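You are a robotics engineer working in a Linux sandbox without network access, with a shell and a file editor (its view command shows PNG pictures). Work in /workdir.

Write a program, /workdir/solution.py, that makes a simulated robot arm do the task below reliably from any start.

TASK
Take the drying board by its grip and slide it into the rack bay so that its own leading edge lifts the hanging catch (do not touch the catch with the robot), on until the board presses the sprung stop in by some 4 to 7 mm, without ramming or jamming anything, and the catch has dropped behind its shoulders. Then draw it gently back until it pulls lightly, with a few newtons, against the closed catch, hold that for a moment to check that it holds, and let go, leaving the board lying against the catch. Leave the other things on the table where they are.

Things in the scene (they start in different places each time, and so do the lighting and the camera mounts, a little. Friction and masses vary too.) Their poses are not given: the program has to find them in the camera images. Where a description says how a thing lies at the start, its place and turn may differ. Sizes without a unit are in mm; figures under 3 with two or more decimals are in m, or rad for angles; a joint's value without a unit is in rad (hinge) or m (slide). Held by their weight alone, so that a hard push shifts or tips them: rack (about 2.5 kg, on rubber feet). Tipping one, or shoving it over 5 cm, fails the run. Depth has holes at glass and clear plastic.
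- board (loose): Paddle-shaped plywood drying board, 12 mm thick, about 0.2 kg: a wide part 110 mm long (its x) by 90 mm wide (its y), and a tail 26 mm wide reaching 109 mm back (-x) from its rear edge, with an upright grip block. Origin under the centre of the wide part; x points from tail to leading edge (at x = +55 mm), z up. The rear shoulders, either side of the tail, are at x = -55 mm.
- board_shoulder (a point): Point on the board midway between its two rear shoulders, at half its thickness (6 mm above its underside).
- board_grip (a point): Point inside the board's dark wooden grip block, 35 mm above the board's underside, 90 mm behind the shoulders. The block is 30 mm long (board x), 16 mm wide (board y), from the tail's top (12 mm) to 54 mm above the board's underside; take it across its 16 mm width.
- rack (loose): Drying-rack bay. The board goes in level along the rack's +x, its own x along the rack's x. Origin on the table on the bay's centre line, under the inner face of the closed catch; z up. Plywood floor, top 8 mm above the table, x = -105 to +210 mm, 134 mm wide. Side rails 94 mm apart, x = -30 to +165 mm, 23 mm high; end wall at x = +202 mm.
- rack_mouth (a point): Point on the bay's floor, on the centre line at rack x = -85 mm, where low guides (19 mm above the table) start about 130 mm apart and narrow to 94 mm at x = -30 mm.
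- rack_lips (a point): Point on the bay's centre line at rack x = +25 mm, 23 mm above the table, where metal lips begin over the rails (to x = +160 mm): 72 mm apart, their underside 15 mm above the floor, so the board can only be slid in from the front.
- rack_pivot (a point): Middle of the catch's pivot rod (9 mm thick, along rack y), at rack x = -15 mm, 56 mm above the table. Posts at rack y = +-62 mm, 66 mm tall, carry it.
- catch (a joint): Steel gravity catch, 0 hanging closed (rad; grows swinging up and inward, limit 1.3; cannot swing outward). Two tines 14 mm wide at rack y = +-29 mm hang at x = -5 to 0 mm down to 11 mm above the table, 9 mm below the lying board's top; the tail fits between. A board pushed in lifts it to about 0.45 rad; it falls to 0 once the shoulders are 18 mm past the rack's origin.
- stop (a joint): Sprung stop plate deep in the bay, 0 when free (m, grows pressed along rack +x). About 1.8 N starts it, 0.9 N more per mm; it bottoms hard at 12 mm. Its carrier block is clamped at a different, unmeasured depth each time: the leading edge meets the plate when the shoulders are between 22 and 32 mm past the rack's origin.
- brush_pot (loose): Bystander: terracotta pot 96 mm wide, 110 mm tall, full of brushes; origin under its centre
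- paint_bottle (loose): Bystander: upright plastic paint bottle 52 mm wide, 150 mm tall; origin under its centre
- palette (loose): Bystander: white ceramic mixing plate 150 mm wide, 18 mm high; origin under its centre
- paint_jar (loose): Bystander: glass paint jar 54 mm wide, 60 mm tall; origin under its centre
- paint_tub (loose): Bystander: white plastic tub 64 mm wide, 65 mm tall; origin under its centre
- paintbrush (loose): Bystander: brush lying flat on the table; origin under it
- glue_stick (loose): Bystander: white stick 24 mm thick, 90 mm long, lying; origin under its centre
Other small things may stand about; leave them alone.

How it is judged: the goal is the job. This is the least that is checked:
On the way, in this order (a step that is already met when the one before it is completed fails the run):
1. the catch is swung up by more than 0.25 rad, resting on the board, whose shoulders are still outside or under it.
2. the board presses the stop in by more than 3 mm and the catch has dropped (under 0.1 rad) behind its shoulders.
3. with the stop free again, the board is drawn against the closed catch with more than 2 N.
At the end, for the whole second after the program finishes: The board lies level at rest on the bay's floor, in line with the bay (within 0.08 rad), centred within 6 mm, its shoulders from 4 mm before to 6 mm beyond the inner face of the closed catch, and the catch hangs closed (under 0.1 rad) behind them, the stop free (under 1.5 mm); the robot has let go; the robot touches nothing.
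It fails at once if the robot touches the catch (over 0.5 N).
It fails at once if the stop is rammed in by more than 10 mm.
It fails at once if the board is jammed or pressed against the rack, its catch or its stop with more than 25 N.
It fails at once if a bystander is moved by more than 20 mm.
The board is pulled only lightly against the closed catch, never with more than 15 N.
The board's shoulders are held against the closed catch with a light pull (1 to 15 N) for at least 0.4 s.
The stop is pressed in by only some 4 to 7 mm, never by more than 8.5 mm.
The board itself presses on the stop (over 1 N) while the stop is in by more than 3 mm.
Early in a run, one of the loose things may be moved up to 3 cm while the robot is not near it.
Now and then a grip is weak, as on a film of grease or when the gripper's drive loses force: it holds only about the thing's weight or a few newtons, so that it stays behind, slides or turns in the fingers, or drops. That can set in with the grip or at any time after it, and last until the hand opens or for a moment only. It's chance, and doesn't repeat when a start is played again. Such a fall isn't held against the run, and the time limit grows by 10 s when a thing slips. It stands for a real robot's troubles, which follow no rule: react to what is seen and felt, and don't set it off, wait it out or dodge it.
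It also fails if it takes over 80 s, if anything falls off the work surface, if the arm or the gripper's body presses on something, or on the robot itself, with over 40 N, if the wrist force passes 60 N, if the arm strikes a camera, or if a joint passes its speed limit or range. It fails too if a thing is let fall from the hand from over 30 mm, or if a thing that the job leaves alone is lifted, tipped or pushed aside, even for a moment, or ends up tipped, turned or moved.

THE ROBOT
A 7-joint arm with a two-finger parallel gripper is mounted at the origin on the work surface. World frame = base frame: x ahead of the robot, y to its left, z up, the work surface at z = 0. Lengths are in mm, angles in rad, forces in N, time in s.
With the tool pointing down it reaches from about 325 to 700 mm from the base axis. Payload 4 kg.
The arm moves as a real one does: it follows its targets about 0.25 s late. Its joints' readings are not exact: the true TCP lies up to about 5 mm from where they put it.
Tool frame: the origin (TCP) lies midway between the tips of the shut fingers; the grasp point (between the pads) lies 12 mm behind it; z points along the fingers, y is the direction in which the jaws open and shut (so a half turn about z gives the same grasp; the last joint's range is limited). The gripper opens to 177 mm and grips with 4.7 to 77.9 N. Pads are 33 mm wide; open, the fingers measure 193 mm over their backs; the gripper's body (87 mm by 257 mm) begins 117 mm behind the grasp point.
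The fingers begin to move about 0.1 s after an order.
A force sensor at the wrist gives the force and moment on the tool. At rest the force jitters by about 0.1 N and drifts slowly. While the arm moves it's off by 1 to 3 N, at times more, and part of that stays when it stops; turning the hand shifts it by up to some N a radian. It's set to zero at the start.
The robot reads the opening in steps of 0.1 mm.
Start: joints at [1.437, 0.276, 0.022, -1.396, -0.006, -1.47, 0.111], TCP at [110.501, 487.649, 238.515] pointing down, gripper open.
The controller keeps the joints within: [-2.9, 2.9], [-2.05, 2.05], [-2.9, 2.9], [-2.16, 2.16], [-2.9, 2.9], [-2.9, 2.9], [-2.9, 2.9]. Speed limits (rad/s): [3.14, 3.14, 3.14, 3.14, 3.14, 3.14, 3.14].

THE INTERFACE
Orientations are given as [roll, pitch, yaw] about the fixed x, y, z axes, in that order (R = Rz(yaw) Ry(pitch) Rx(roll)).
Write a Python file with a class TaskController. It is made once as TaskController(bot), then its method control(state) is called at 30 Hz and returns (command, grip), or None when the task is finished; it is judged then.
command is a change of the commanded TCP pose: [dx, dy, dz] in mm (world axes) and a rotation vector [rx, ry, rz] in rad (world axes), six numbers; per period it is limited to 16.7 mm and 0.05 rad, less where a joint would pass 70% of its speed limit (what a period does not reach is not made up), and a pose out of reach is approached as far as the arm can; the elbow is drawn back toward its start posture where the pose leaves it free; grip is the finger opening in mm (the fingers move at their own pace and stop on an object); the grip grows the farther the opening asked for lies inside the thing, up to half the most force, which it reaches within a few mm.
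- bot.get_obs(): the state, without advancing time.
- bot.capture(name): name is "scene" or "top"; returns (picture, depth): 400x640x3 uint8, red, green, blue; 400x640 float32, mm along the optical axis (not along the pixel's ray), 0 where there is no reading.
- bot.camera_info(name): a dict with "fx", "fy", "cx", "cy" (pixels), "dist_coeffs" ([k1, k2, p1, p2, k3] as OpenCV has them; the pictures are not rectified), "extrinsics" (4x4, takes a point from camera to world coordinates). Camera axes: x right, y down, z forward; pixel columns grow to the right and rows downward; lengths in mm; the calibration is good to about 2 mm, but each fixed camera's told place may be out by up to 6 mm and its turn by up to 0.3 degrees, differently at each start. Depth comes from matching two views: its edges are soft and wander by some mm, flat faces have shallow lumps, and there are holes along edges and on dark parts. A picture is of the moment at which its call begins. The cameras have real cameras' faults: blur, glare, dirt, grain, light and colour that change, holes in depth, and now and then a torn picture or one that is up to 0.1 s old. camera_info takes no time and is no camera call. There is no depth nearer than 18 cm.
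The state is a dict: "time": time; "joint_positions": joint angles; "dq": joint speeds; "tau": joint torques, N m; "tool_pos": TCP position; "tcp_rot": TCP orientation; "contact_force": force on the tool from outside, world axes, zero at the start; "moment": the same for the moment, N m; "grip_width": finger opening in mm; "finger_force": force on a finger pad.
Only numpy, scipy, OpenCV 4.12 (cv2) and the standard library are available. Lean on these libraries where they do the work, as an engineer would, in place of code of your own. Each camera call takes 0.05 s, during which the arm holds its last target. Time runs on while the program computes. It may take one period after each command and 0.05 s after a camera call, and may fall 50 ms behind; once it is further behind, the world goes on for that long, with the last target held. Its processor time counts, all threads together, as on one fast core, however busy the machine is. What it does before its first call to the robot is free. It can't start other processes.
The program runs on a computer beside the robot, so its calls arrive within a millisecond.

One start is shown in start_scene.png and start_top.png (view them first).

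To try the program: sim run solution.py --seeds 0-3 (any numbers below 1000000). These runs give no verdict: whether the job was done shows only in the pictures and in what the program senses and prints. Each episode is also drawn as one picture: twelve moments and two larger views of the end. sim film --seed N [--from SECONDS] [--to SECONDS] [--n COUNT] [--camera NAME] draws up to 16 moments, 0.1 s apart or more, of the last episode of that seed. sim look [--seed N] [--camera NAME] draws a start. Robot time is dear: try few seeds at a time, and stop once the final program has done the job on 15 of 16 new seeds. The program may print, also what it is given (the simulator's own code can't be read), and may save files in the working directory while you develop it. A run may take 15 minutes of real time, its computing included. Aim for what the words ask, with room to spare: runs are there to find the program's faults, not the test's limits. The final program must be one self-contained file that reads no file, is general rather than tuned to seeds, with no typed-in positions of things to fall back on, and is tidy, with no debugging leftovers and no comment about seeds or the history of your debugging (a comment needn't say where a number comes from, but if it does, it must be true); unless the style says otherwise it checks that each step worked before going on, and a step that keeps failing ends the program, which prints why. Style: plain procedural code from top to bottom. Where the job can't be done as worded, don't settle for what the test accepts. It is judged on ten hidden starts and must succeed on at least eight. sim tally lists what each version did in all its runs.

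View /workdir/start_scene.png

View /workdir/start_top.png

```bash
cd /workdir; ls -la; sim --help; sim run --help; sim look --help; sim film --help; nproc; python3 -c "import matplotlib; print('mpl')"
```

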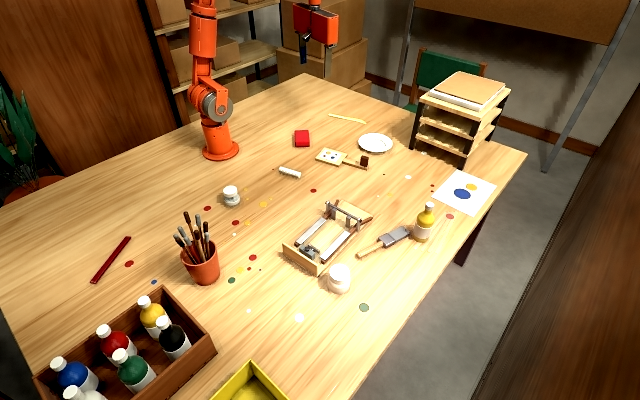

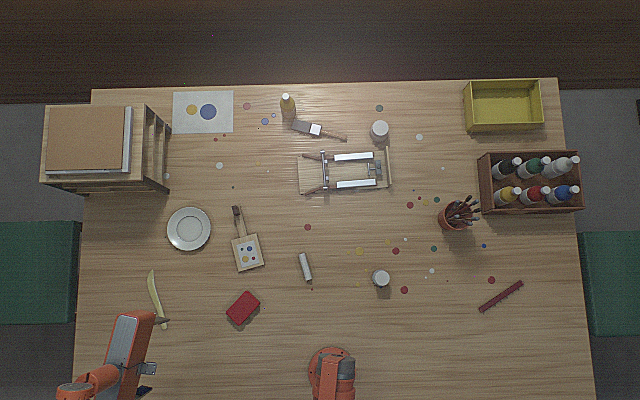

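```text
total 892
drwxr-xr-x  3 agent agent   4096 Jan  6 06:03 .
drwxr-xr-x 23 root  root    4096 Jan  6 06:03 ..
drwxr-xr-x  2 agent agent   4096 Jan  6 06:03 pics
-rw-r--r--  1 agent agent 383262 Jan  1  1970 start_scene.png
-rw-r--r--  1 agent agent 515654 Jan  1  1970 start_top.png
usage: sim [-h] {run,look,film,tally} ...

positional arguments:
  {run,look,film,tally}

options:
  -h, --help            show this help message and exit
usage: sim run [-h] [--seeds SEEDS] [--film] program

positional arguments:
  program

options:
  -h, --help     show this help message and exit
  --seeds SEEDS
  --film
usage: sim look [-h] [--seed SEED] [--camera CAMERA]

options:
  -h, --help       show this help message and exit
  --seed SEED
  --camera CAMERA
usage: sim film [-h] [--seed SEED] [--from START] [--to STOP] [--n N]
                [--camera CAMERA]

options:
  -h, --help       show this help message and exit
  --seed SEED
  --from START
  --to STOP
  --n N
  --camera CAMERA
4
Traceback (most recent call last):
  File "<string>", line 1, in <module>
    import matplotlib; print('mpl')
    ^^^^^^^^^^^^^^^^^
ModuleNotFoundError: No module named 'matplotlib'
```

```bash
cd /workdir; mkdir -p data; cat > cap.py <<'E'
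import numpy as np, pickle, os, time
class TaskController:
    def __init__(s,bot):
        s.bot=bot
        d={'obs':bot.get_obs()}
        for n in('top','scene'):
            d[n+'_info']=bot.camera_info(n)
            d[n]=[bot.capture(n) for i in range(4)]
        i=len(os.listdir('/workdir/data'))
        pickle.dump(d,open(f'/workdir/data/c{i}.pkl','wb'))
        print(i,d['obs'],d['top_info'],d['scene_info'])
    def control(s,st): return None
E
time sim run cap.py --seeds 0-7; ls data pics
```

```text
seed 0: ran (1.7 s)
  peaks (forces smoothed over 0.04 s; joint_speed as a share of its limit): {'wrist_N': 0.01, 'joint_speed': 0.0}
  printed:
    1 {'time': 0.0, 'joint_positions': array([ 1.43873483,  0.27981899,  0.02606662, -1.39633479, -0.00612133,
           -1.46791401,  0.11178062]), 'dq': array([-0.00067213, -0.00017649, -0.00055567,  0.00108026,  0.00020377,
            0.0005696 ,  0.00012046]), 'tau': array([ 1.09394654e-01, -2.14730138e+01, -9.45418663e-01,  1.54062455e+01,
           -1.61017299e+00,  2.02393081e-02,  1.49790842e-02]), 'tool_pos': array([108.10086728, 489.07582532, 236.2990902 ]), 'tcp_rot': array([-3.14075440e+00,  2.49135157e-03,  1.35265296e+00]), 'contact_force': array([0., 0., 0.]), 'moment': array([-0.00263328, -0.0017033 , -0.00396087]), 'finger_force': 0.0, 'grip_width': 177.429} {'fx': 428.545, 'fy': 428.545, 'cx': 320.6, 'cy': 201.545, 'dist_coeffs': array([0., 0., 0., 0., 0.]), 'extrinsics': array([[-7.30559106e-03, -9.85446176e-01,  1.69830688e-01,
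             3.22125921e+02],
           [-9.99972767e-01,  7.02178872e-03, -2.27165811e-03,
             2.59620106e+01],
           [ 1.04608159e-03, -1.69842659e-01, -9.85470637e-01,
             1.44676626e+03],
           [ 0.00000000e+00,  0.00000000e+00,  0.00000000e+00,
             1.00000000e+00]])} {'fx': 340.64, 'fy': 339.72, 'cx': 316.53, 'cy': 192.51, 'dist_coeffs': array([ 0.057, -0.05 ,  0.   ,  0.   ,  0.   ]), 'extrinsics': array([[ 7.58398179e-01,  4.36442265e-01, -4.84097460e-01,
             1.12424966e+03],
           [ 6.51789336e-01, -5.05896942e-01,  5.65012341e-01,
            -6.34471825e+02],
           [ 1.69184077e-03, -7.44033893e-01, -6.68139734e-01,
             8.54518750e+02],
           [ 0.00000000e+00,  0.00000000e+00,  0.00000000e+00,
             1.00000000e+00]])}
seed 1: ran (1.7 s)
  peaks (forces smoothed over 0.04 s; joint_speed as a share of its limit): {'wrist_N': 0.01, 'joint_speed': 0.0}
  printed:
    2 {'time': 0.0, 'joint_positions': array([ 1.43873802,  0.27982192,  0.02606217, -1.39633797, -0.00612043,
           -1.46790557,  0.11177431]), 'dq': array([-5.82820642e-04,  5.03292491e-05,  6.09574318e-04,  1.60862390e-03,
            2.80434287e-04,  1.05998433e-04,  2.95439724e-04]), 'tau': array([ 1.10124614e-01, -2.14675822e+01, -9.42807499e-01,  1.54127112e+01,
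           -1.60533460e+00,  2.23254196e-02,  1.48940401e-02]), 'tool_pos': array([108.10120705, 489.07738168, 236.29652662]), 'tcp_rot': array([-3.14075438e+00,  2.48902310e-03,  1.35265810e+00]), 'contact_force': array([0., 0., 0.]), 'moment': array([ 0.00390862, -0.00894275,  0.0026458 ]), 'finger_force': 0.0, 'grip_width': 177.429} {'fx': 428.545, 'fy': 428.545, 'cx': 320.6, 'cy': 201.545, 'dist_coeffs': array([0., 0., 0., 0., 0.]), 'extrinsics': array([[-1.98800523e-02, -9.84097590e-01,  1.76512655e-01,
             3.04619898e+02],
           [-9.99789143e-01,  2.04757270e-02,  1.55373109e-03,
             3.65345589e+01],
           [-5.14324797e-03, -1.76444548e-01, -9.84297144e-01,
             1.46782566e+03],
           [ 0.00000000e+00,  0.00000000e+00,  0.00000000e+00,
             1.00000000e+00]])} {'fx': 340.64, 'fy': 339.72, 'cx': 316.53, 'cy': 192.51, 'dist_coeffs': array([ 0.057, -0.05 ,  0.   ,  0.   ,  0.   ]), 'extrinsics': array([[ 7.67645005e-01,  4.16101954e-01, -4.87422108e-01,
             1.12704308e+03],
           [ 6.40828980e-01, -4.89230145e-01,  5.91601287e-01,
            -6.55885590e+02],
           [ 7.70486278e-03, -7.66493985e-01, -6.42205268e-01,
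             8.16144179e+02],
           [ 0.00000000e+00,  0.00000000e+00,  0.00000000e+00,
             1.00000000e+00]])}
seed 2: ran (1.7 s)
  peaks (forces smoothed over 0.04 s; joint_speed as a share of its limit): {'wrist_N': 0.01, 'joint_speed': 0.0}
  printed:
    3 {'time': 0.0, 'joint_positions': array([ 1.43874232,  0.27982203,  0.02606422, -1.39633509, -0.0061239 ,
           -1.46790301,  0.11177644]), 'dq': array([ 0.00031935,  0.00029401,  0.00031616,  0.000635  ,  0.00020504,
           -0.00020564,  0.00010665]), 'tau': array([ 1.09296666e-01, -2.14725678e+01, -9.50925441e-01,  1.54061863e+01,
           -1.60868495e+00,  2.06079425e-02,  9.10395984e-03]), 'tool_pos': array([108.09974216, 489.08027773, 236.29766047]), 'tcp_rot': array([-3.14075666e+00,  2.48339175e-03,  1.35266258e+00]), 'contact_force': array([0., 0., 0.]), 'moment': array([ 0.00098437,  0.00513554, -0.00279701]), 'finger_force': 0.0, 'grip_width': 177.429} {'fx': 428.545, 'fy': 428.545, 'cx': 320.6, 'cy': 201.545, 'dist_coeffs': array([0., 0., 0., 0., 0.]), 'extrinsics': array([[ 1.44204009e-02, -9.84702334e-01,  1.73647243e-01,
             3.16049293e+02],
           [-9.99635059e-01, -1.81650153e-02, -1.99945278e-02,
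             5.34898658e+01],
           [ 2.28429630e-02, -1.73295543e-01, -9.84604923e-01,
             1.47313506e+03],
           [ 0.00000000e+00,  0.00000000e+00,  0.00000000e+00,
             1.00000000e+00]])} {'fx': 340.64, 'fy': 339.72, 'cx': 316.53, 'cy': 192.51, 'dist_coeffs': array([ 0.057, -0.05 ,  0.   ,  0.   ,  0.   ]), 'extrinsics': array([[ 7.57116775e-01,  4.26554016e-01, -4.94798809e-01,
             1.14355798e+03],
           [ 6.53033381e-01, -5.14958828e-01,  5.55306049e-01,
            -6.28314905e+02],
           [-1.79329894e-02, -7.43551664e-01, -6.68437978e-01,
             8.40288003e+02],
           [ 0.00000000e+00,  0.00000000e+00,  0.00000000e+00,
             1.00000000e+00]])}
seed 3: ran (1.7 s)
  peaks (forces smoothed over 0.04 s; joint_speed as a share of its limit): {'wrist_N': 0.01, 'joint_speed': 0.0}
  printed:
    0 {'time': 0.0, 'joint_positions': array([ 1.43873922,  0.27982145,  0.02606103, -1.39633545, -0.00611613,
           -1.46790726,  0.11177744]), 'dq': array([ 5.43387527e-07,  4.14552335e-04, -1.70381322e-04,  7.77204764e-04,
           -9.08596271e-05, -7.29214228e-04,  2.69989619e-05]), 'tau': array([ 1.14811147e-01, -2.14702483e+01, -9.48089667e-01,  1.54012259e+01,
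           -1.60882616e+00,  2.37605742e-02,  1.60276364e-02]), 'tool_pos': array([108.09954118, 489.07789406, 236.29750798]), 'tcp_rot': array([-3.14075032e+00,  2.48818280e-03,  1.35265462e+00]), 'contact_force': array([0., 0., 0.]), 'moment': array([-0.00260136, -0.00361636, -0.00553004]), 'finger_force': 0.0, 'grip_width': 177.429} {'fx': 428.545, 'fy': 428.545, 'cx': 320.6, 'cy': 201.545, 'dist_coeffs': array([0., 0., 0., 0., 0.]), 'extrinsics': array([[ 2.31787469e-02, -9.88637708e-01,  1.48520125e-01,
             3.29079012e+02],
           [-9.99722160e-01, -2.22848009e-02,  7.68052432e-03,
             3.66916135e+01],
           [-4.28351455e-03, -1.48656885e-01, -9.88879559e-01,
             1.47404540e+03],
           [ 0.00000000e+00,  0.00000000e+00,  0.00000000e+00,
             1.00000000e+00]])} {'fx': 340.64, 'fy': 339.72, 'cx': 316.53, 'cy': 192.51, 'dist_coeffs': array([ 0.057, -0.05 ,  0.   ,  0.   ,  0.   ]), 'extrinsics': array([[ 7.55321418e-01,  4.34499311e-01, -4.90611765e-01,
             1.14278181e+03],
           [ 6.55339908e-01, -5.05766271e-01,  5.61008096e-01,
            -6.43755638e+02],
           [-4.37725149e-03, -7.45258900e-01, -6.66760836e-01,
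             8.41562892e+02],
           [ 0.00000000e+00,  0.00000000e+00,  0.00000000e+00,
             1.00000000e+00]])}
seed 4: ran (1.7 s)
  peaks (forces smoothed over 0.04 s; joint_speed as a share of its limit): {'wrist_N': 0.01, 'joint_speed': 0.0}
  printed:
    4 {'time': 0.0, 'joint_positions': array([ 1.43873877,  0.27982205,  0.02606332, -1.39633289, -0.00611976,
           -1.46790747,  0.11177052]), 'dq': array([-2.37964139e-04, -1.94763816e-04, -3.30244253e-04,  1.22430299e-03,
            1.43383184e-04, -4.79942717e-04,  2.54154076e-05]), 'tau': array([ 1.11245887e-01, -2.14769636e+01, -9.50074547e-01,  1.54071824e+01,
           -1.61129706e+00,  2.77585214e-02,  7.78815761e-03]), 'tool_pos': array([108.1002191 , 489.07910193, 236.29828182]), 'tcp_rot': array([-3.14075306e+00,  2.48609862e-03,  1.35266365e+00]), 'contact_force': array([0., 0., 0.]), 'moment': array([ 0.0102716 , -0.00737749,  0.01103052]), 'finger_force': 0.0, 'grip_width': 177.429} {'fx': 428.545, 'fy': 428.545, 'cx': 320.6, 'cy': 201.545, 'dist_coeffs': array([0., 0., 0., 0., 0.]), 'extrinsics': array([[ 1.18393740e-02, -9.84011618e-01,  1.77710338e-01,
             3.05675968e+02],
           [-9.99874163e-01, -9.77358707e-03,  1.24953952e-02,
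             2.34316556e+01],
           [-1.05587466e-02, -1.77835913e-01, -9.84003507e-01,
             1.47121452e+03],
           [ 0.00000000e+00,  0.00000000e+00,  0.00000000e+00,
             1.00000000e+00]])} {'fx': 340.64, 'fy': 339.72, 'cx': 316.53, 'cy': 192.51, 'dist_coeffs': array([ 0.057, -0.05 ,  0.   ,  0.   ,  0.   ]), 'extrinsics': array([[ 7.48521099e-01,  4.25992919e-01, -5.08179297e-01,
             1.14035315e+03],
           [ 6.63043540e-01, -4.91741881e-01,  5.64414020e-01,
            -6.18672756e+02],
           [-9.45666812e-03, -7.59420803e-01, -6.50531026e-01,
             8.41203245e+02],
           [ 0.00000000e+00,  0.00000000e+00,  0.00000000e+00,
             1.00000000e+00]])}
seed 5: ran (1.7 s)
  peaks (forces smoothed over 0.04 s; joint_speed as a share of its limit): {'wrist_N': 0.01, 'joint_speed': 0.0}
  printed:
    6 {'time': 0.0, 'joint_positions': array([ 1.43873946,  0.27981867,  0.02606249, -1.39634032, -0.00611915,
           -1.46791148,  0.11176955]), 'dq': array([-0.00036094, -0.00046494,  0.00013587,  0.00107074,  0.00017835,
           -0.0011279 , -0.00032869]), 'tau': array([ 1.13511390e-01, -2.14782828e+01, -9.45096408e-01,  1.53987257e+01,
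           -1.61227720e+00,  1.92590157e-02,  1.71956344e-02]), 'tool_pos': array([108.09950576, 489.07434508, 236.29720298]), 'tcp_rot': array([-3.14075366e+00,  2.49413814e-03,  1.35266450e+00]), 'contact_force': array([0., 0., 0.]), 'moment': array([-0.00086807,  0.00232354,  0.00372466]), 'finger_force': 0.0, 'grip_width': 177.429} {'fx': 428.545, 'fy': 428.545, 'cx': 320.6, 'cy': 201.545, 'dist_coeffs': array([0., 0., 0., 0., 0.]), 'extrinsics': array([[-1.60650672e-02, -9.85913065e-01,  1.66485260e-01,
             3.14573186e+02],
           [-9.99786064e-01,  1.36698634e-02, -1.55228960e-02,
             4.83776574e+01],
           [ 1.30283952e-02, -1.66699019e-01, -9.85921750e-01,
             1.45888738e+03],
           [ 0.00000000e+00,  0.00000000e+00,  0.00000000e+00,
             1.00000000e+00]])} {'fx': 340.64, 'fy': 339.72, 'cx': 316.53, 'cy': 192.51, 'dist_coeffs': array([ 0.057, -0.05 ,  0.   ,  0.   ,  0.   ]), 'extrinsics': array([[ 7.59752147e-01,  4.36828540e-01, -4.81619664e-01,
             1.13058132e+03],
           [ 6.50044128e-01, -4.93417187e-01,  5.77911854e-01,
            -6.46676670e+02],
           [ 1.48089716e-02, -7.52143807e-01, -6.58832595e-01,
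             8.40392434e+02],
           [ 0.00000000e+00,  0.00000000e+00,  0.00000000e+00,
             1.00000000e+00]])}
seed 6: ran (1.7 s)
  peaks (forces smoothed over 0.04 s; joint_speed as a share of its limit): {'wrist_N': 0.01, 'joint_speed': 0.0}
  printed:
    5 {'time': 0.0, 'joint_positions': array([ 1.43873454,  0.27981814,  0.02606237, -1.39633682, -0.00612496,
           -1.46790356,  0.11177507]), 'dq': array([-2.11150082e-05, -2.42576258e-04, -2.44752173e-04,  1.26947894e-03,
            3.34487035e-05, -5.17257106e-04,  8.32547357e-05]), 'tau': array([ 1.15852140e-01, -2.14678637e+01, -9.45186861e-01,  1.54072199e+01,
           -1.61467729e+00,  2.33921036e-02,  1.11018092e-02]), 'tool_pos': array([108.10469583, 489.07813434, 236.29906424]), 'tcp_rot': array([-3.14075813e+00,  2.48162899e-03,  1.35265451e+00]), 'contact_force': array([0., 0., 0.]), 'moment': array([0.00451893, 0.00164449, 0.00209591]), 'finger_force': 0.0, 'grip_width': 177.429} {'fx': 428.545, 'fy': 428.545, 'cx': 320.6, 'cy': 201.545, 'dist_coeffs': array([0., 0., 0., 0., 0.]), 'extrinsics': array([[ 1.26283516e-02, -9.87499434e-01,  1.57115857e-01,
             3.41739805e+02],
           [-9.99912885e-01, -1.30748571e-02, -1.80861728e-03,
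             2.23798527e+01],
           [ 3.84027591e-03, -1.57079330e-01, -9.87578522e-01,
             1.46129627e+03],
           [ 0.00000000e+00,  0.00000000e+00,  0.00000000e+00,
             1.00000000e+00]])} {'fx': 340.64, 'fy': 339.72, 'cx': 316.53, 'cy': 192.51, 'dist_coeffs': array([ 0.057, -0.05 ,  0.   ,  0.   ,  0.   ]), 'extrinsics': array([[ 7.63399110e-01,  4.28193082e-01, -4.83603642e-01,
             1.12591215e+03],
           [ 6.45915846e-01, -5.01641460e-01,  5.75455094e-01,
            -6.40270392e+02],
           [ 3.81025344e-03, -7.51669162e-01, -6.59529342e-01,
             8.47059872e+02],
           [ 0.00000000e+00,  0.00000000e+00,  0.00000000e+00,
             1.00000000e+00]])}
seed 7: ran (1.7 s)
  peaks (forces smoothed over 0.04 s; joint_speed as a share of its limit): {'wrist_N': 0.01, 'joint_speed': 0.0}
  printed:
    7 {'time': 0.0, 'joint_positions': array([ 1.43873571,  0.27982216,  0.02606169, -1.39634154, -0.00611973,
           -1.46791045,  0.11177491]), 'dq': array([-3.37305831e-05,  1.30065501e-04,  4.51354343e-04,  7.30233601e-04,
            1.34203220e-04, -1.18659086e-04, -2.03297831e-04]), 'tau': array([ 1.20539740e-01, -2.14763341e+01, -9.54220435e-01,  1.54122463e+01,
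           -1.61169642e+00,  1.43997943e-02,  1.53782947e-02]), 'tool_pos': array([108.10191408, 489.07367368, 236.29505674]), 'tcp_rot': array([-3.14075479e+00,  2.49772983e-03,  1.35265470e+00]), 'contact_force': array([0., 0., 0.]), 'moment': array([-0.00551613,  0.00369407,  0.01000747]), 'finger_force': 0.0, 'grip_width': 177.429} {'fx': 428.545, 'fy': 428.545, 'cx': 320.6, 'cy': 201.545, 'dist_coeffs': array([0., 0., 0., 0., 0.]), 'extrinsics': array([[ 2.94860898e-02, -9.83102015e-01,  1.80668203e-01,
             3.01416183e+02],
           [-9.99528757e-01, -2.74561615e-02,  1.37267484e-02,
             2.71074785e+01],
           [-8.53433866e-03, -1.80987812e-01, -9.83448309e-01,
             1.45184191e+03],
           [ 0.00000000e+00,  0.00000000e+00,  0.00000000e+00,
             1.00000000e+00]])} {'fx': 340.64, 'fy': 339.72, 'cx': 316.53, 'cy': 192.51, 'dist_coeffs': array([ 0.057, -0.05 ,  0.   ,  0.   ,  0.   ]), 'extrinsics': array([[ 7.81684447e-01,  3.94305399e-01, -4.83210799e-01,
             1.11849864e+03],
           [ 6.23254737e-01, -5.22280807e-01,  5.82044923e-01,
            -6.51653026e+02],
           [-2.28682703e-02, -7.56138883e-01, -6.54011492e-01,
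             8.15483030e+02],
           [ 0.00000000e+00,  0.00000000e+00,  0.00000000e+00,
             1.00000000e+00]])}
8 run
data:
c0.pkl
c1.pkl
c2.pkl
c3.pkl
c4.pkl
c5.pkl
c6.pkl
c7.pkl

pics:

real	0m31.636s
user	0m0.052s
sys	0m0.014s
```

```bash
cd /workdir; cat > v1.py <<'E'
import numpy as np,pickle,cv2
S=[1,2,3,0,4,6,5,7]
def load(s): return pickle.load(open(f'data/c{S[s]}.pkl','rb'))
def proj(info,P):
    T=np.linalg.inv(info['extrinsics']); c=P@T[:3,:3].T+T[:3,3]
    x=c[...,0]/c[...,2];y=c[...,1]/c[...,2];r=x*x+y*y;k=info['dist_coeffs'];f=1+k[0]*r+k[1]*r*r
    return (info['fx']*x*f+info['cx']).astype('f4'),(info['fy']*y*f+info['cy']).astype('f4')
def cloud(info,d):
    u,v=np.meshgrid(np.arange(640.),np.arange(400.))
    K=np.array([[info['fx'],0,info['cx']],[0,info['fy'],info['cy']],[0,0,1]])
    n=cv2.undistortPoints(np.dstack([u,v]).reshape(-1,1,2),K,info['dist_coeffs']).reshape(400,640,2)
    c=np.dstack([n*d[...,None],d]);E=info['extrinsics'];return c@E[:3,:3].T+E[:3,3]
if __name__=='__main__':
    cv2.imwrite('pics/a.png',np.vstack([np.hstack([load(s)['top'][0][0][60:380,100:540,::-1] for s in r]) for r in([0,1,2,3],[4,5,6,7])]))
    cv2.imwrite('pics/b.png',np.vstack([np.hstack([load(s)['scene'][0][0][60:380,100:540,::-1] for s in r]) for r in([0,1,2,3],[4,5,6,7])]))
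    d=load(0)
    for n,sl in(('top',np.s_[130:290,210:410]),('scene',np.s_[130:290,240:440])):
        im=np.mean([c[0] for c in d[n]],0).astype('u1')
        P=cloud(d[n+'_info'],d[n][0][1]); z=cv2.applyColorMap(np.clip((P[...,2]+10)*3.3,0,255).astype('u1'),cv2.COLORMAP_TURBO); z[d[n][0][1]==0]=0
        cv2.imwrite(f'pics/{n}.png',np.hstack([cv2.resize(im[sl][...,::-1],None,fx=5,fy=5,interpolation=cv2.INTER_CUBIC),cv2.resize(z[sl],None,fx=5,fy=5,interpolation=0)]))
E
python3 v1.py
```

View /workdir/pics/a.png

View /workdir/pics/b.png

View /workdir/pics/top.png

View /workdir/pics/scene.png

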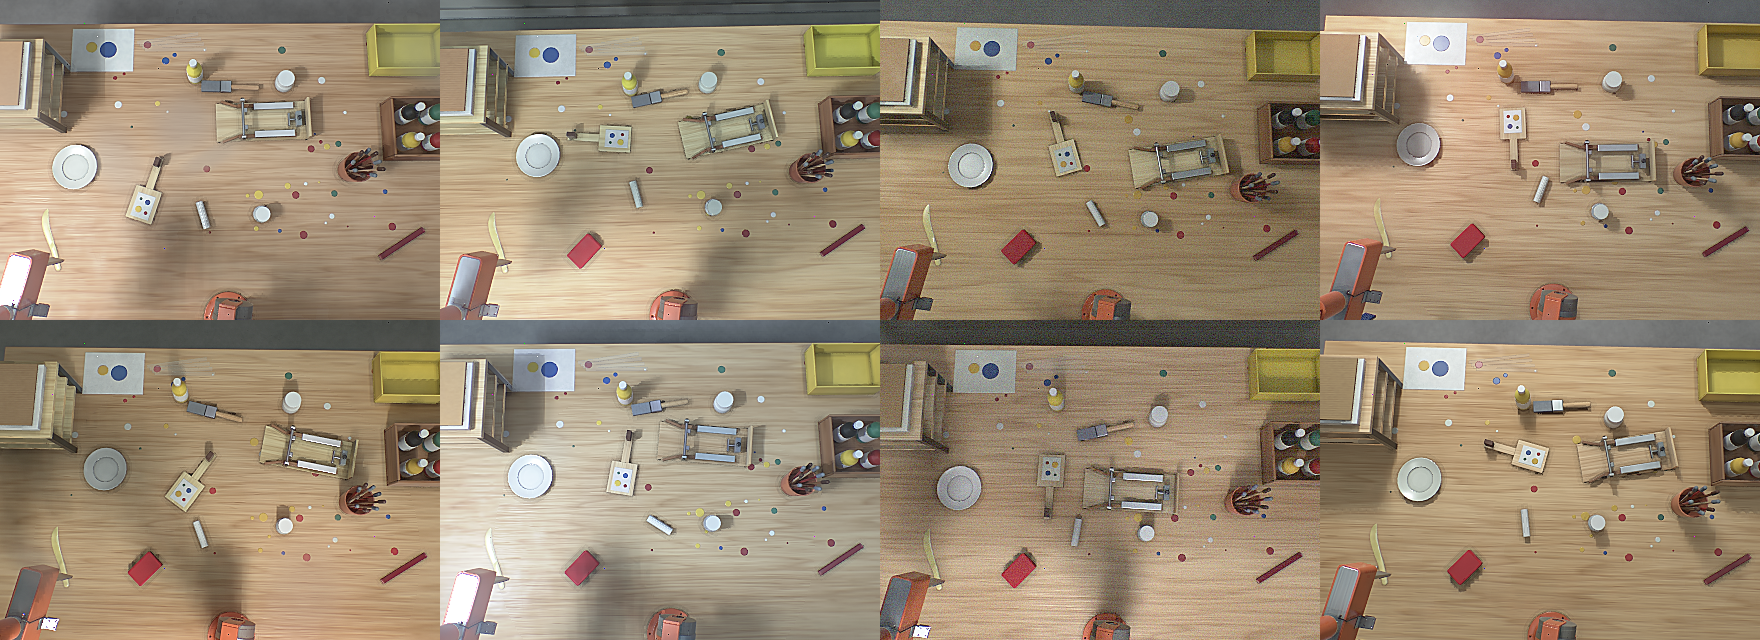

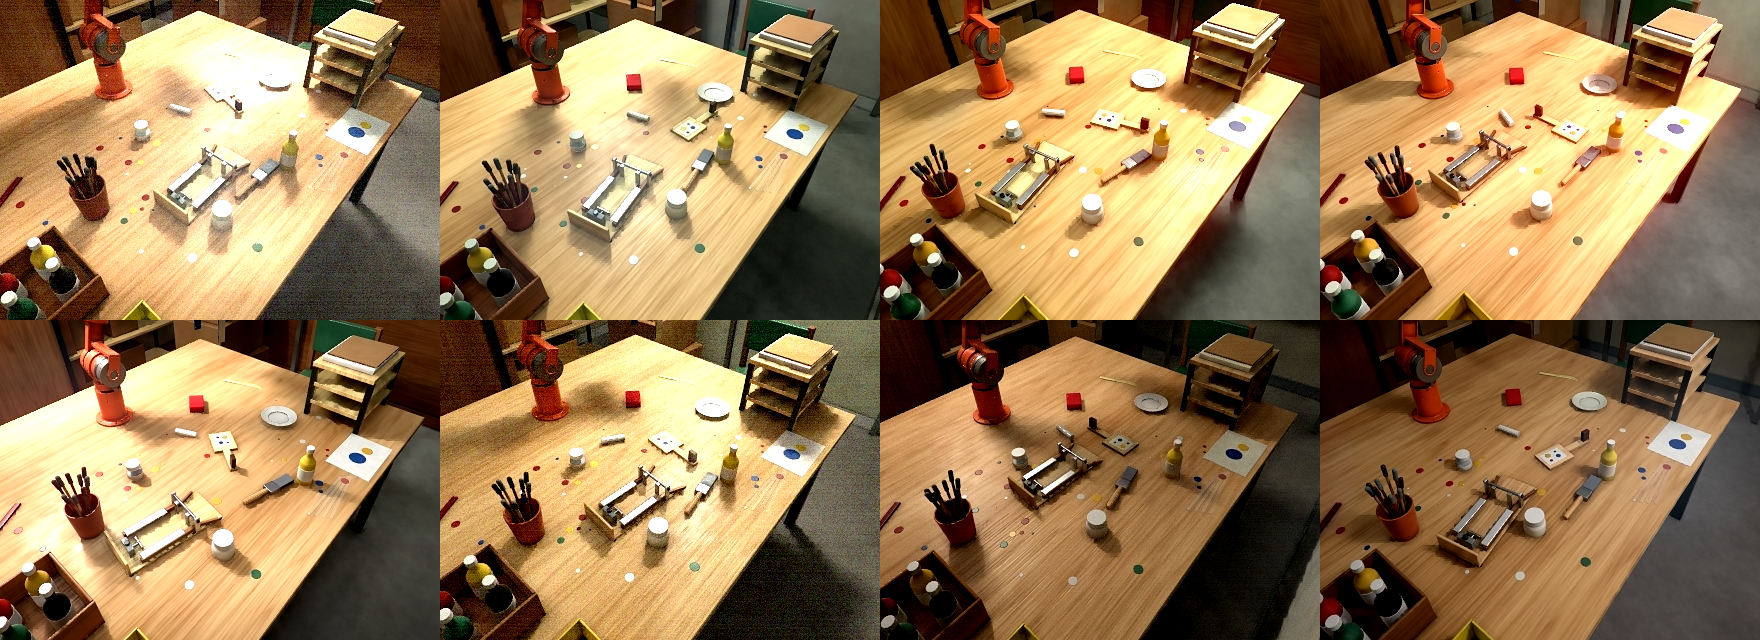

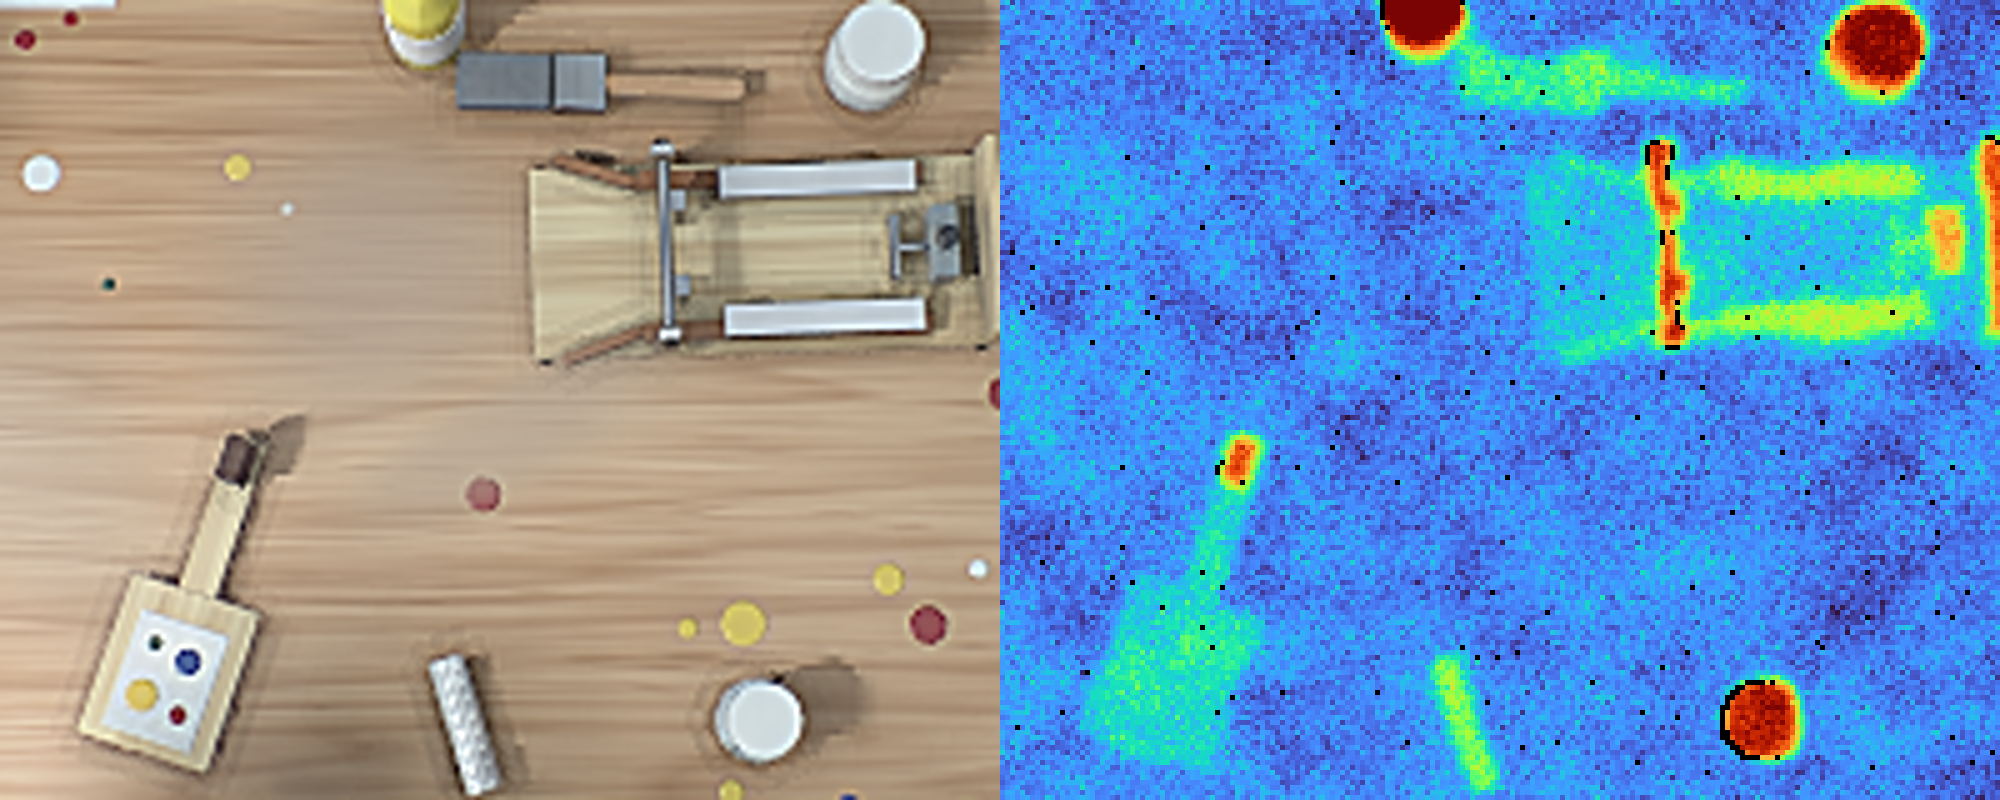

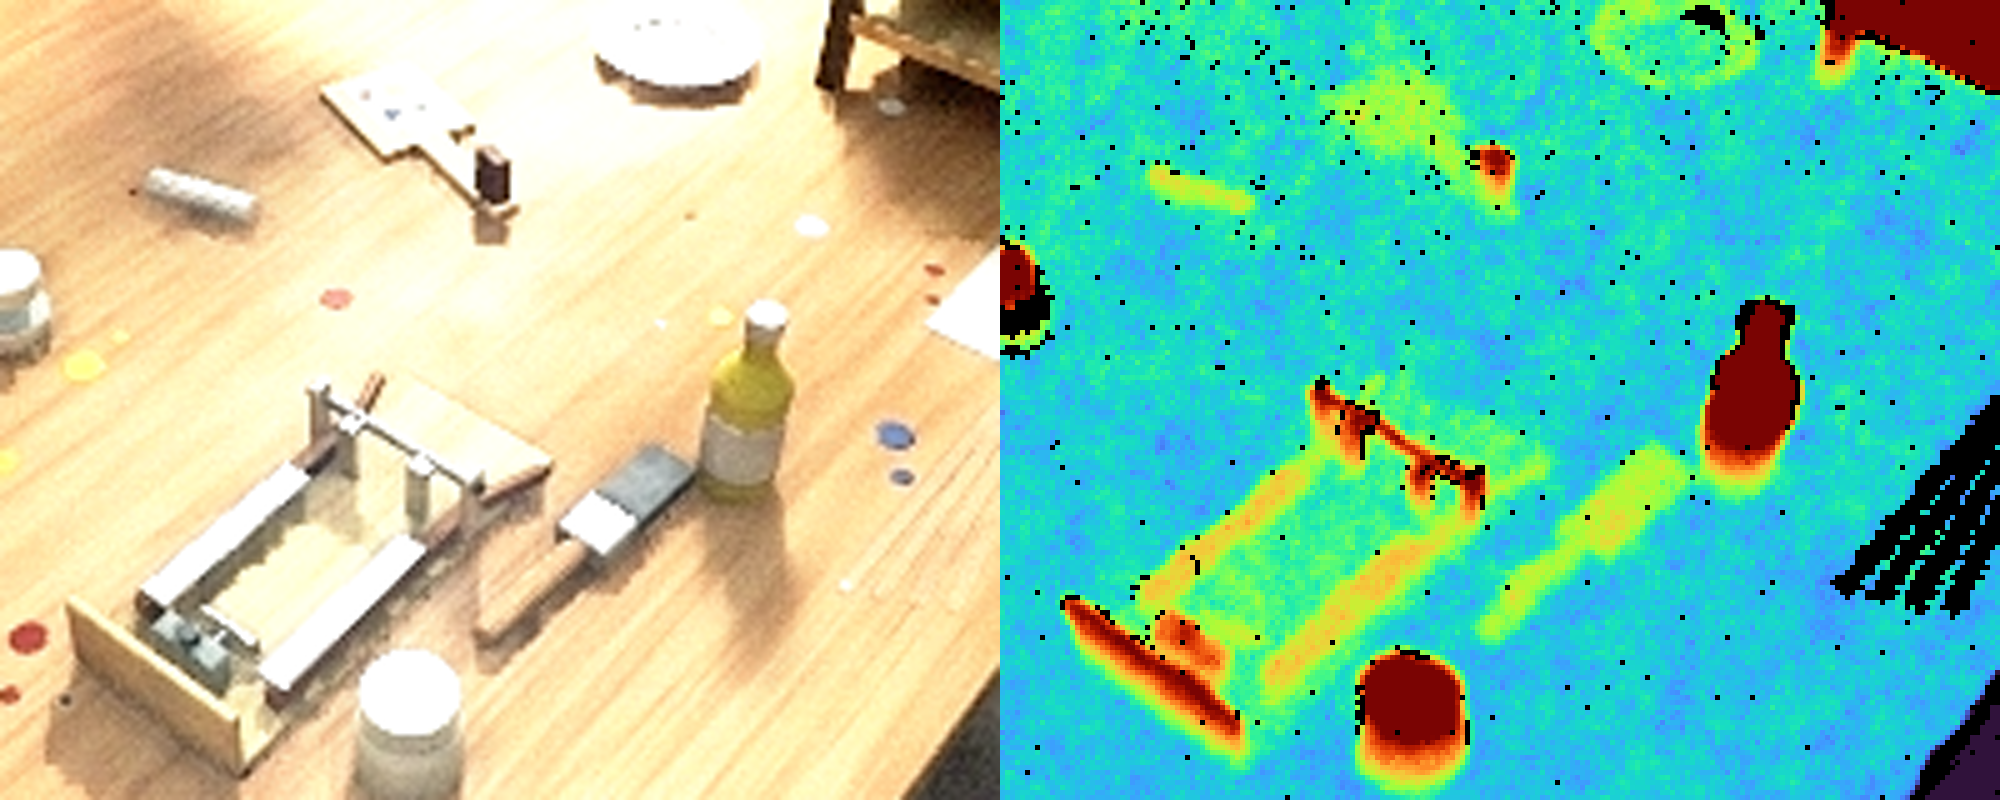

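```bash
cd /workdir; cat > v2.py <<'E'
from v1 import *
import time
CELL=4.;X0,Y0,NX,NY=200,-450,165,250
def hmap(info,ds):
    ds=np.array(ds);n=(ds>0).sum(0);d=ds.sum(0)/np.maximum(n,1)
    P=cloud(info,d);C=info['extrinsics'][:3,3]
    m=(d>0)&(P[...,0]>X0)&(P[...,0]<X0+NX*CELL)&(P[...,1]>Y0)&(P[...,1]<Y0+NY*CELL)
    p=P[m];x,y=p[:,0]/500-1,p[:,1]/500
    A=np.c_[x*0+1,x,y,x*x,x*y,y*y];k=abs(p[:,2]-np.median(p[:,2]))<15
    for t in(8,5,4):
        c=np.linalg.lstsq(A[k],p[k,2],rcond=None)[0];k=abs(p[:,2]-A@c)<t
    print(np.round(c,1),np.std((p[:,2]-A@c)[k]))
    p=C+(p-C)*(C[2]/(C[2]-A@c))[:,None]
    i=((p[:,0]-X0)/CELL).round().astype(int).clip(0,NX-1);j=((p[:,1]-Y0)/CELL).round().astype(int).clip(0,NY-1)
    H=np.full((NX,NY),-99.,'f4');np.maximum.at(H,(i,j),p[:,2])
    D=cv2.dilate(H,np.ones((3,3)));return np.where(H<-50,np.maximum(D,0),H)
BOARD=[(-55,55,-45,45,12),(-164,-55,-13,13,12),(-160,-130,-8,8,54)]
RACK=[(-105,210,-67,67,8),(-30,165,47,57,23),(-30,165,-57,-47,23),(25,160,36,57,25),(25,160,-57,-36,25),(-20,-10,-66,66,58),(202,210,-67,67,55),(165,185,-25,25,35)]
def tpl(boxes,yaw,cx,n):
    g=np.arange(-n,n+1)*CELL;X,Y=np.meshgrid(g,g,indexing='ij');c,s=np.cos(yaw),np.sin(yaw)
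    x,y=c*X+s*Y+cx,-s*X+c*Y;T=np.zeros_like(x,'f4');M=T.copy()
    for a,b,e,f,h in boxes:
        T[(x>=a)&(x<=b)&(y>=e)&(y<=f)]=h;M[(x>=a-16)&(x<=b+16)&(y>=e-16)&(y<=f+16)]=1
    return cv2.GaussianBlur(np.minimum(T,30),(0,0),1),M
def coarse(H,boxes,cx,n):
    Hp=np.pad(H.clip(-3,30),n);best=[]
    for yaw in np.radians(np.arange(0,360,5)):
        T,M=tpl(boxes,yaw,cx,n)
        r=cv2.matchTemplate(Hp,T,cv2.TM_SQDIFF,mask=M)/(T*T).sum();v,_,(j,i),_=cv2.minMaxLoc(r)
        best.append((v,X0+i*CELL-cx*np.cos(yaw),Y0+j*CELL-cx*np.sin(yaw),yaw))
    best.sort();o=[b for b in best if abs((b[3]-best[0][3]+np.pi)%(2*np.pi)-np.pi)>.5 or np.hypot(b[1]-best[0][1],b[2]-best[0][2])>40]
    return best[0],o[0][0]
def rect(img,info,pose,z,xr,yr,s=2):
    x,y=np.meshgrid(np.arange(xr[0],xr[1],1/s),np.arange(yr[1],yr[0],-1/s));c,sn=np.cos(pose[2]),np.sin(pose[2])
    u,v=proj(info,np.dstack([pose[0]+c*x-sn*y,pose[1]+sn*x+c*y,x*0+z]));return cv2.remap(img,u,v,cv2.INTER_CUBIC)
if __name__=='__main__':
  Hs=[];R=[];out={}
  for s in range(8):
    d=load(s);H=hmap(d['top_info'],[c[1] for c in d['top']]);hmap(d['scene_info'],[c[1] for c in d['scene']]);t=time.process_time()
    b,b2=coarse(H,BOARD,-55,34);r,r2=coarse(H,RACK,52,48);print(s,np.round(b,2),b2,np.round(r,2),r2,time.process_time()-t)
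    out[s]=(b[1:],r[1:])
    Hs.append(cv2.applyColorMap(np.clip((H[::-1,::-1]+10)*3.3,0,255).astype('u1'),cv2.COLORMAP_TURBO))
  pickle.dump(out,open('coarse.pkl','wb'))
  cv2.imwrite('pics/a.png',cv2.resize(np.vstack([np.hstack(Hs[:4]),np.hstack(Hs[4:])]),None,fx=2,fy=2,interpolation=0))
E
python3 v2.py
```

View /workdir/pics/a.png

```text
[ 3.1 -0.6  0.6 -0.4  0.6  0.1] 1.874873610732179
[12.8 -2.4  1.9 -0.4  0.1 -0.3] 1.5884701251887343
0 [2.0000e-01 3.6432e+02 2.8081e+02 2.7900e+00] 0.30472812056541443 [ 3.50e-01  6.44e+02 -7.00e+01  4.71e+00] 0.4932161569595337 4.3412880640000004
[ 0.4 -0.2  2.8 -1.   0.2 -0.8] 1.9055272375107357
[-2.1  0.8  1.7 -1.6  0.6 -0. ] 1.6027875306515096
1 [2.1000e-01 5.8321e+02 1.9921e+02 4.6300e+00] 0.40952447056770325 [ 4.0000e-01  5.9497e+02 -1.4279e+02  4.8900e+00] 0.5483684539794922 4.853598785
[ 4.5  1.9  0.6 -2.4 -0.1  0.2] 1.8899289258079182
[ 0.4  0.4  2.6 -1.2  0.8  0.4] 1.6501787103012235
2 [1.5000e-01 5.2032e+02 1.4319e+02 3.4900e+00] 0.3761240243911743 [ 4.1000e-01  5.0297e+02 -1.9479e+02  4.8900e+00] 0.5468339323997498 4.481212428999999
[ 1.7 -0.4 -1.6 -1.4 -0.1 -0.1] 1.9266740453353761
[-3.7  0.2 -0.7  1.2  0.1 -0.3] 1.6000494115215804
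3 [1.2000e-01 6.1079e+02 1.5079e+02 9.0000e-02] 0.33554524183273315 [ 3.50e-01  4.84e+02 -1.30e+02  4.71e+00] 0.589487612247467 4.460031832999999
[ 0.3 -1.1 -0.7  0.8  0.6  0.2] 1.9069820675804048
[ 4.8 -1.1  0.2 -1.3  0.5  0.2] 1.6419827644362583
4 [1.8000e-01 4.7095e+02 1.6155e+02 2.5300e+00] 0.34185314178466797 [ 3.8000e-01  6.1703e+02 -2.0679e+02  4.5400e+00] 0.5612950921058655 4.305979956999998
[-5.7  0.1  0.3  0.1 -0.2  0.2] 1.8740815094261611
[ 1.2 -0.8 -0.7 -0.8  0.1 -0.8] 1.654701775513235
5 [1.6000e-01 5.0584e+02 1.5955e+02 2.9700e+00] 0.3943799138069153 [ 3.9000e-01  6.2453e+02 -7.4200e+01  4.6300e+00] 0.5048892498016357 4.358137994
[ 6.1  0.8 -2.  -0.6 -0.1 -0.9] 1.8729917832457317
[ 3.1  0.8  0.4 -1.2  0.5 -0.3] 1.6093092133502
6 [1.50e-01 5.39e+02 1.94e+02 0.00e+00] 0.40464842319488525 [ 2.80e-01  4.72e+02 -3.00e+01  4.71e+00] 0.43747782707214355 4.538992539000002
[-0.   2.2 -0.6 -1.2 -0.1  0.2] 1.8939118870182394
[ 2.5 -1.4  0.7 -0.9 -0.4 -0.5] 1.610287033506969
7 [1.5000e-01 5.8576e+02 8.4870e+01 4.4500e+00] 0.4364722669124603 [ 4.0000e-01  5.8697e+02 -1.9479e+02  4.8900e+00] 0.5517868399620056 4.598348545999997
```

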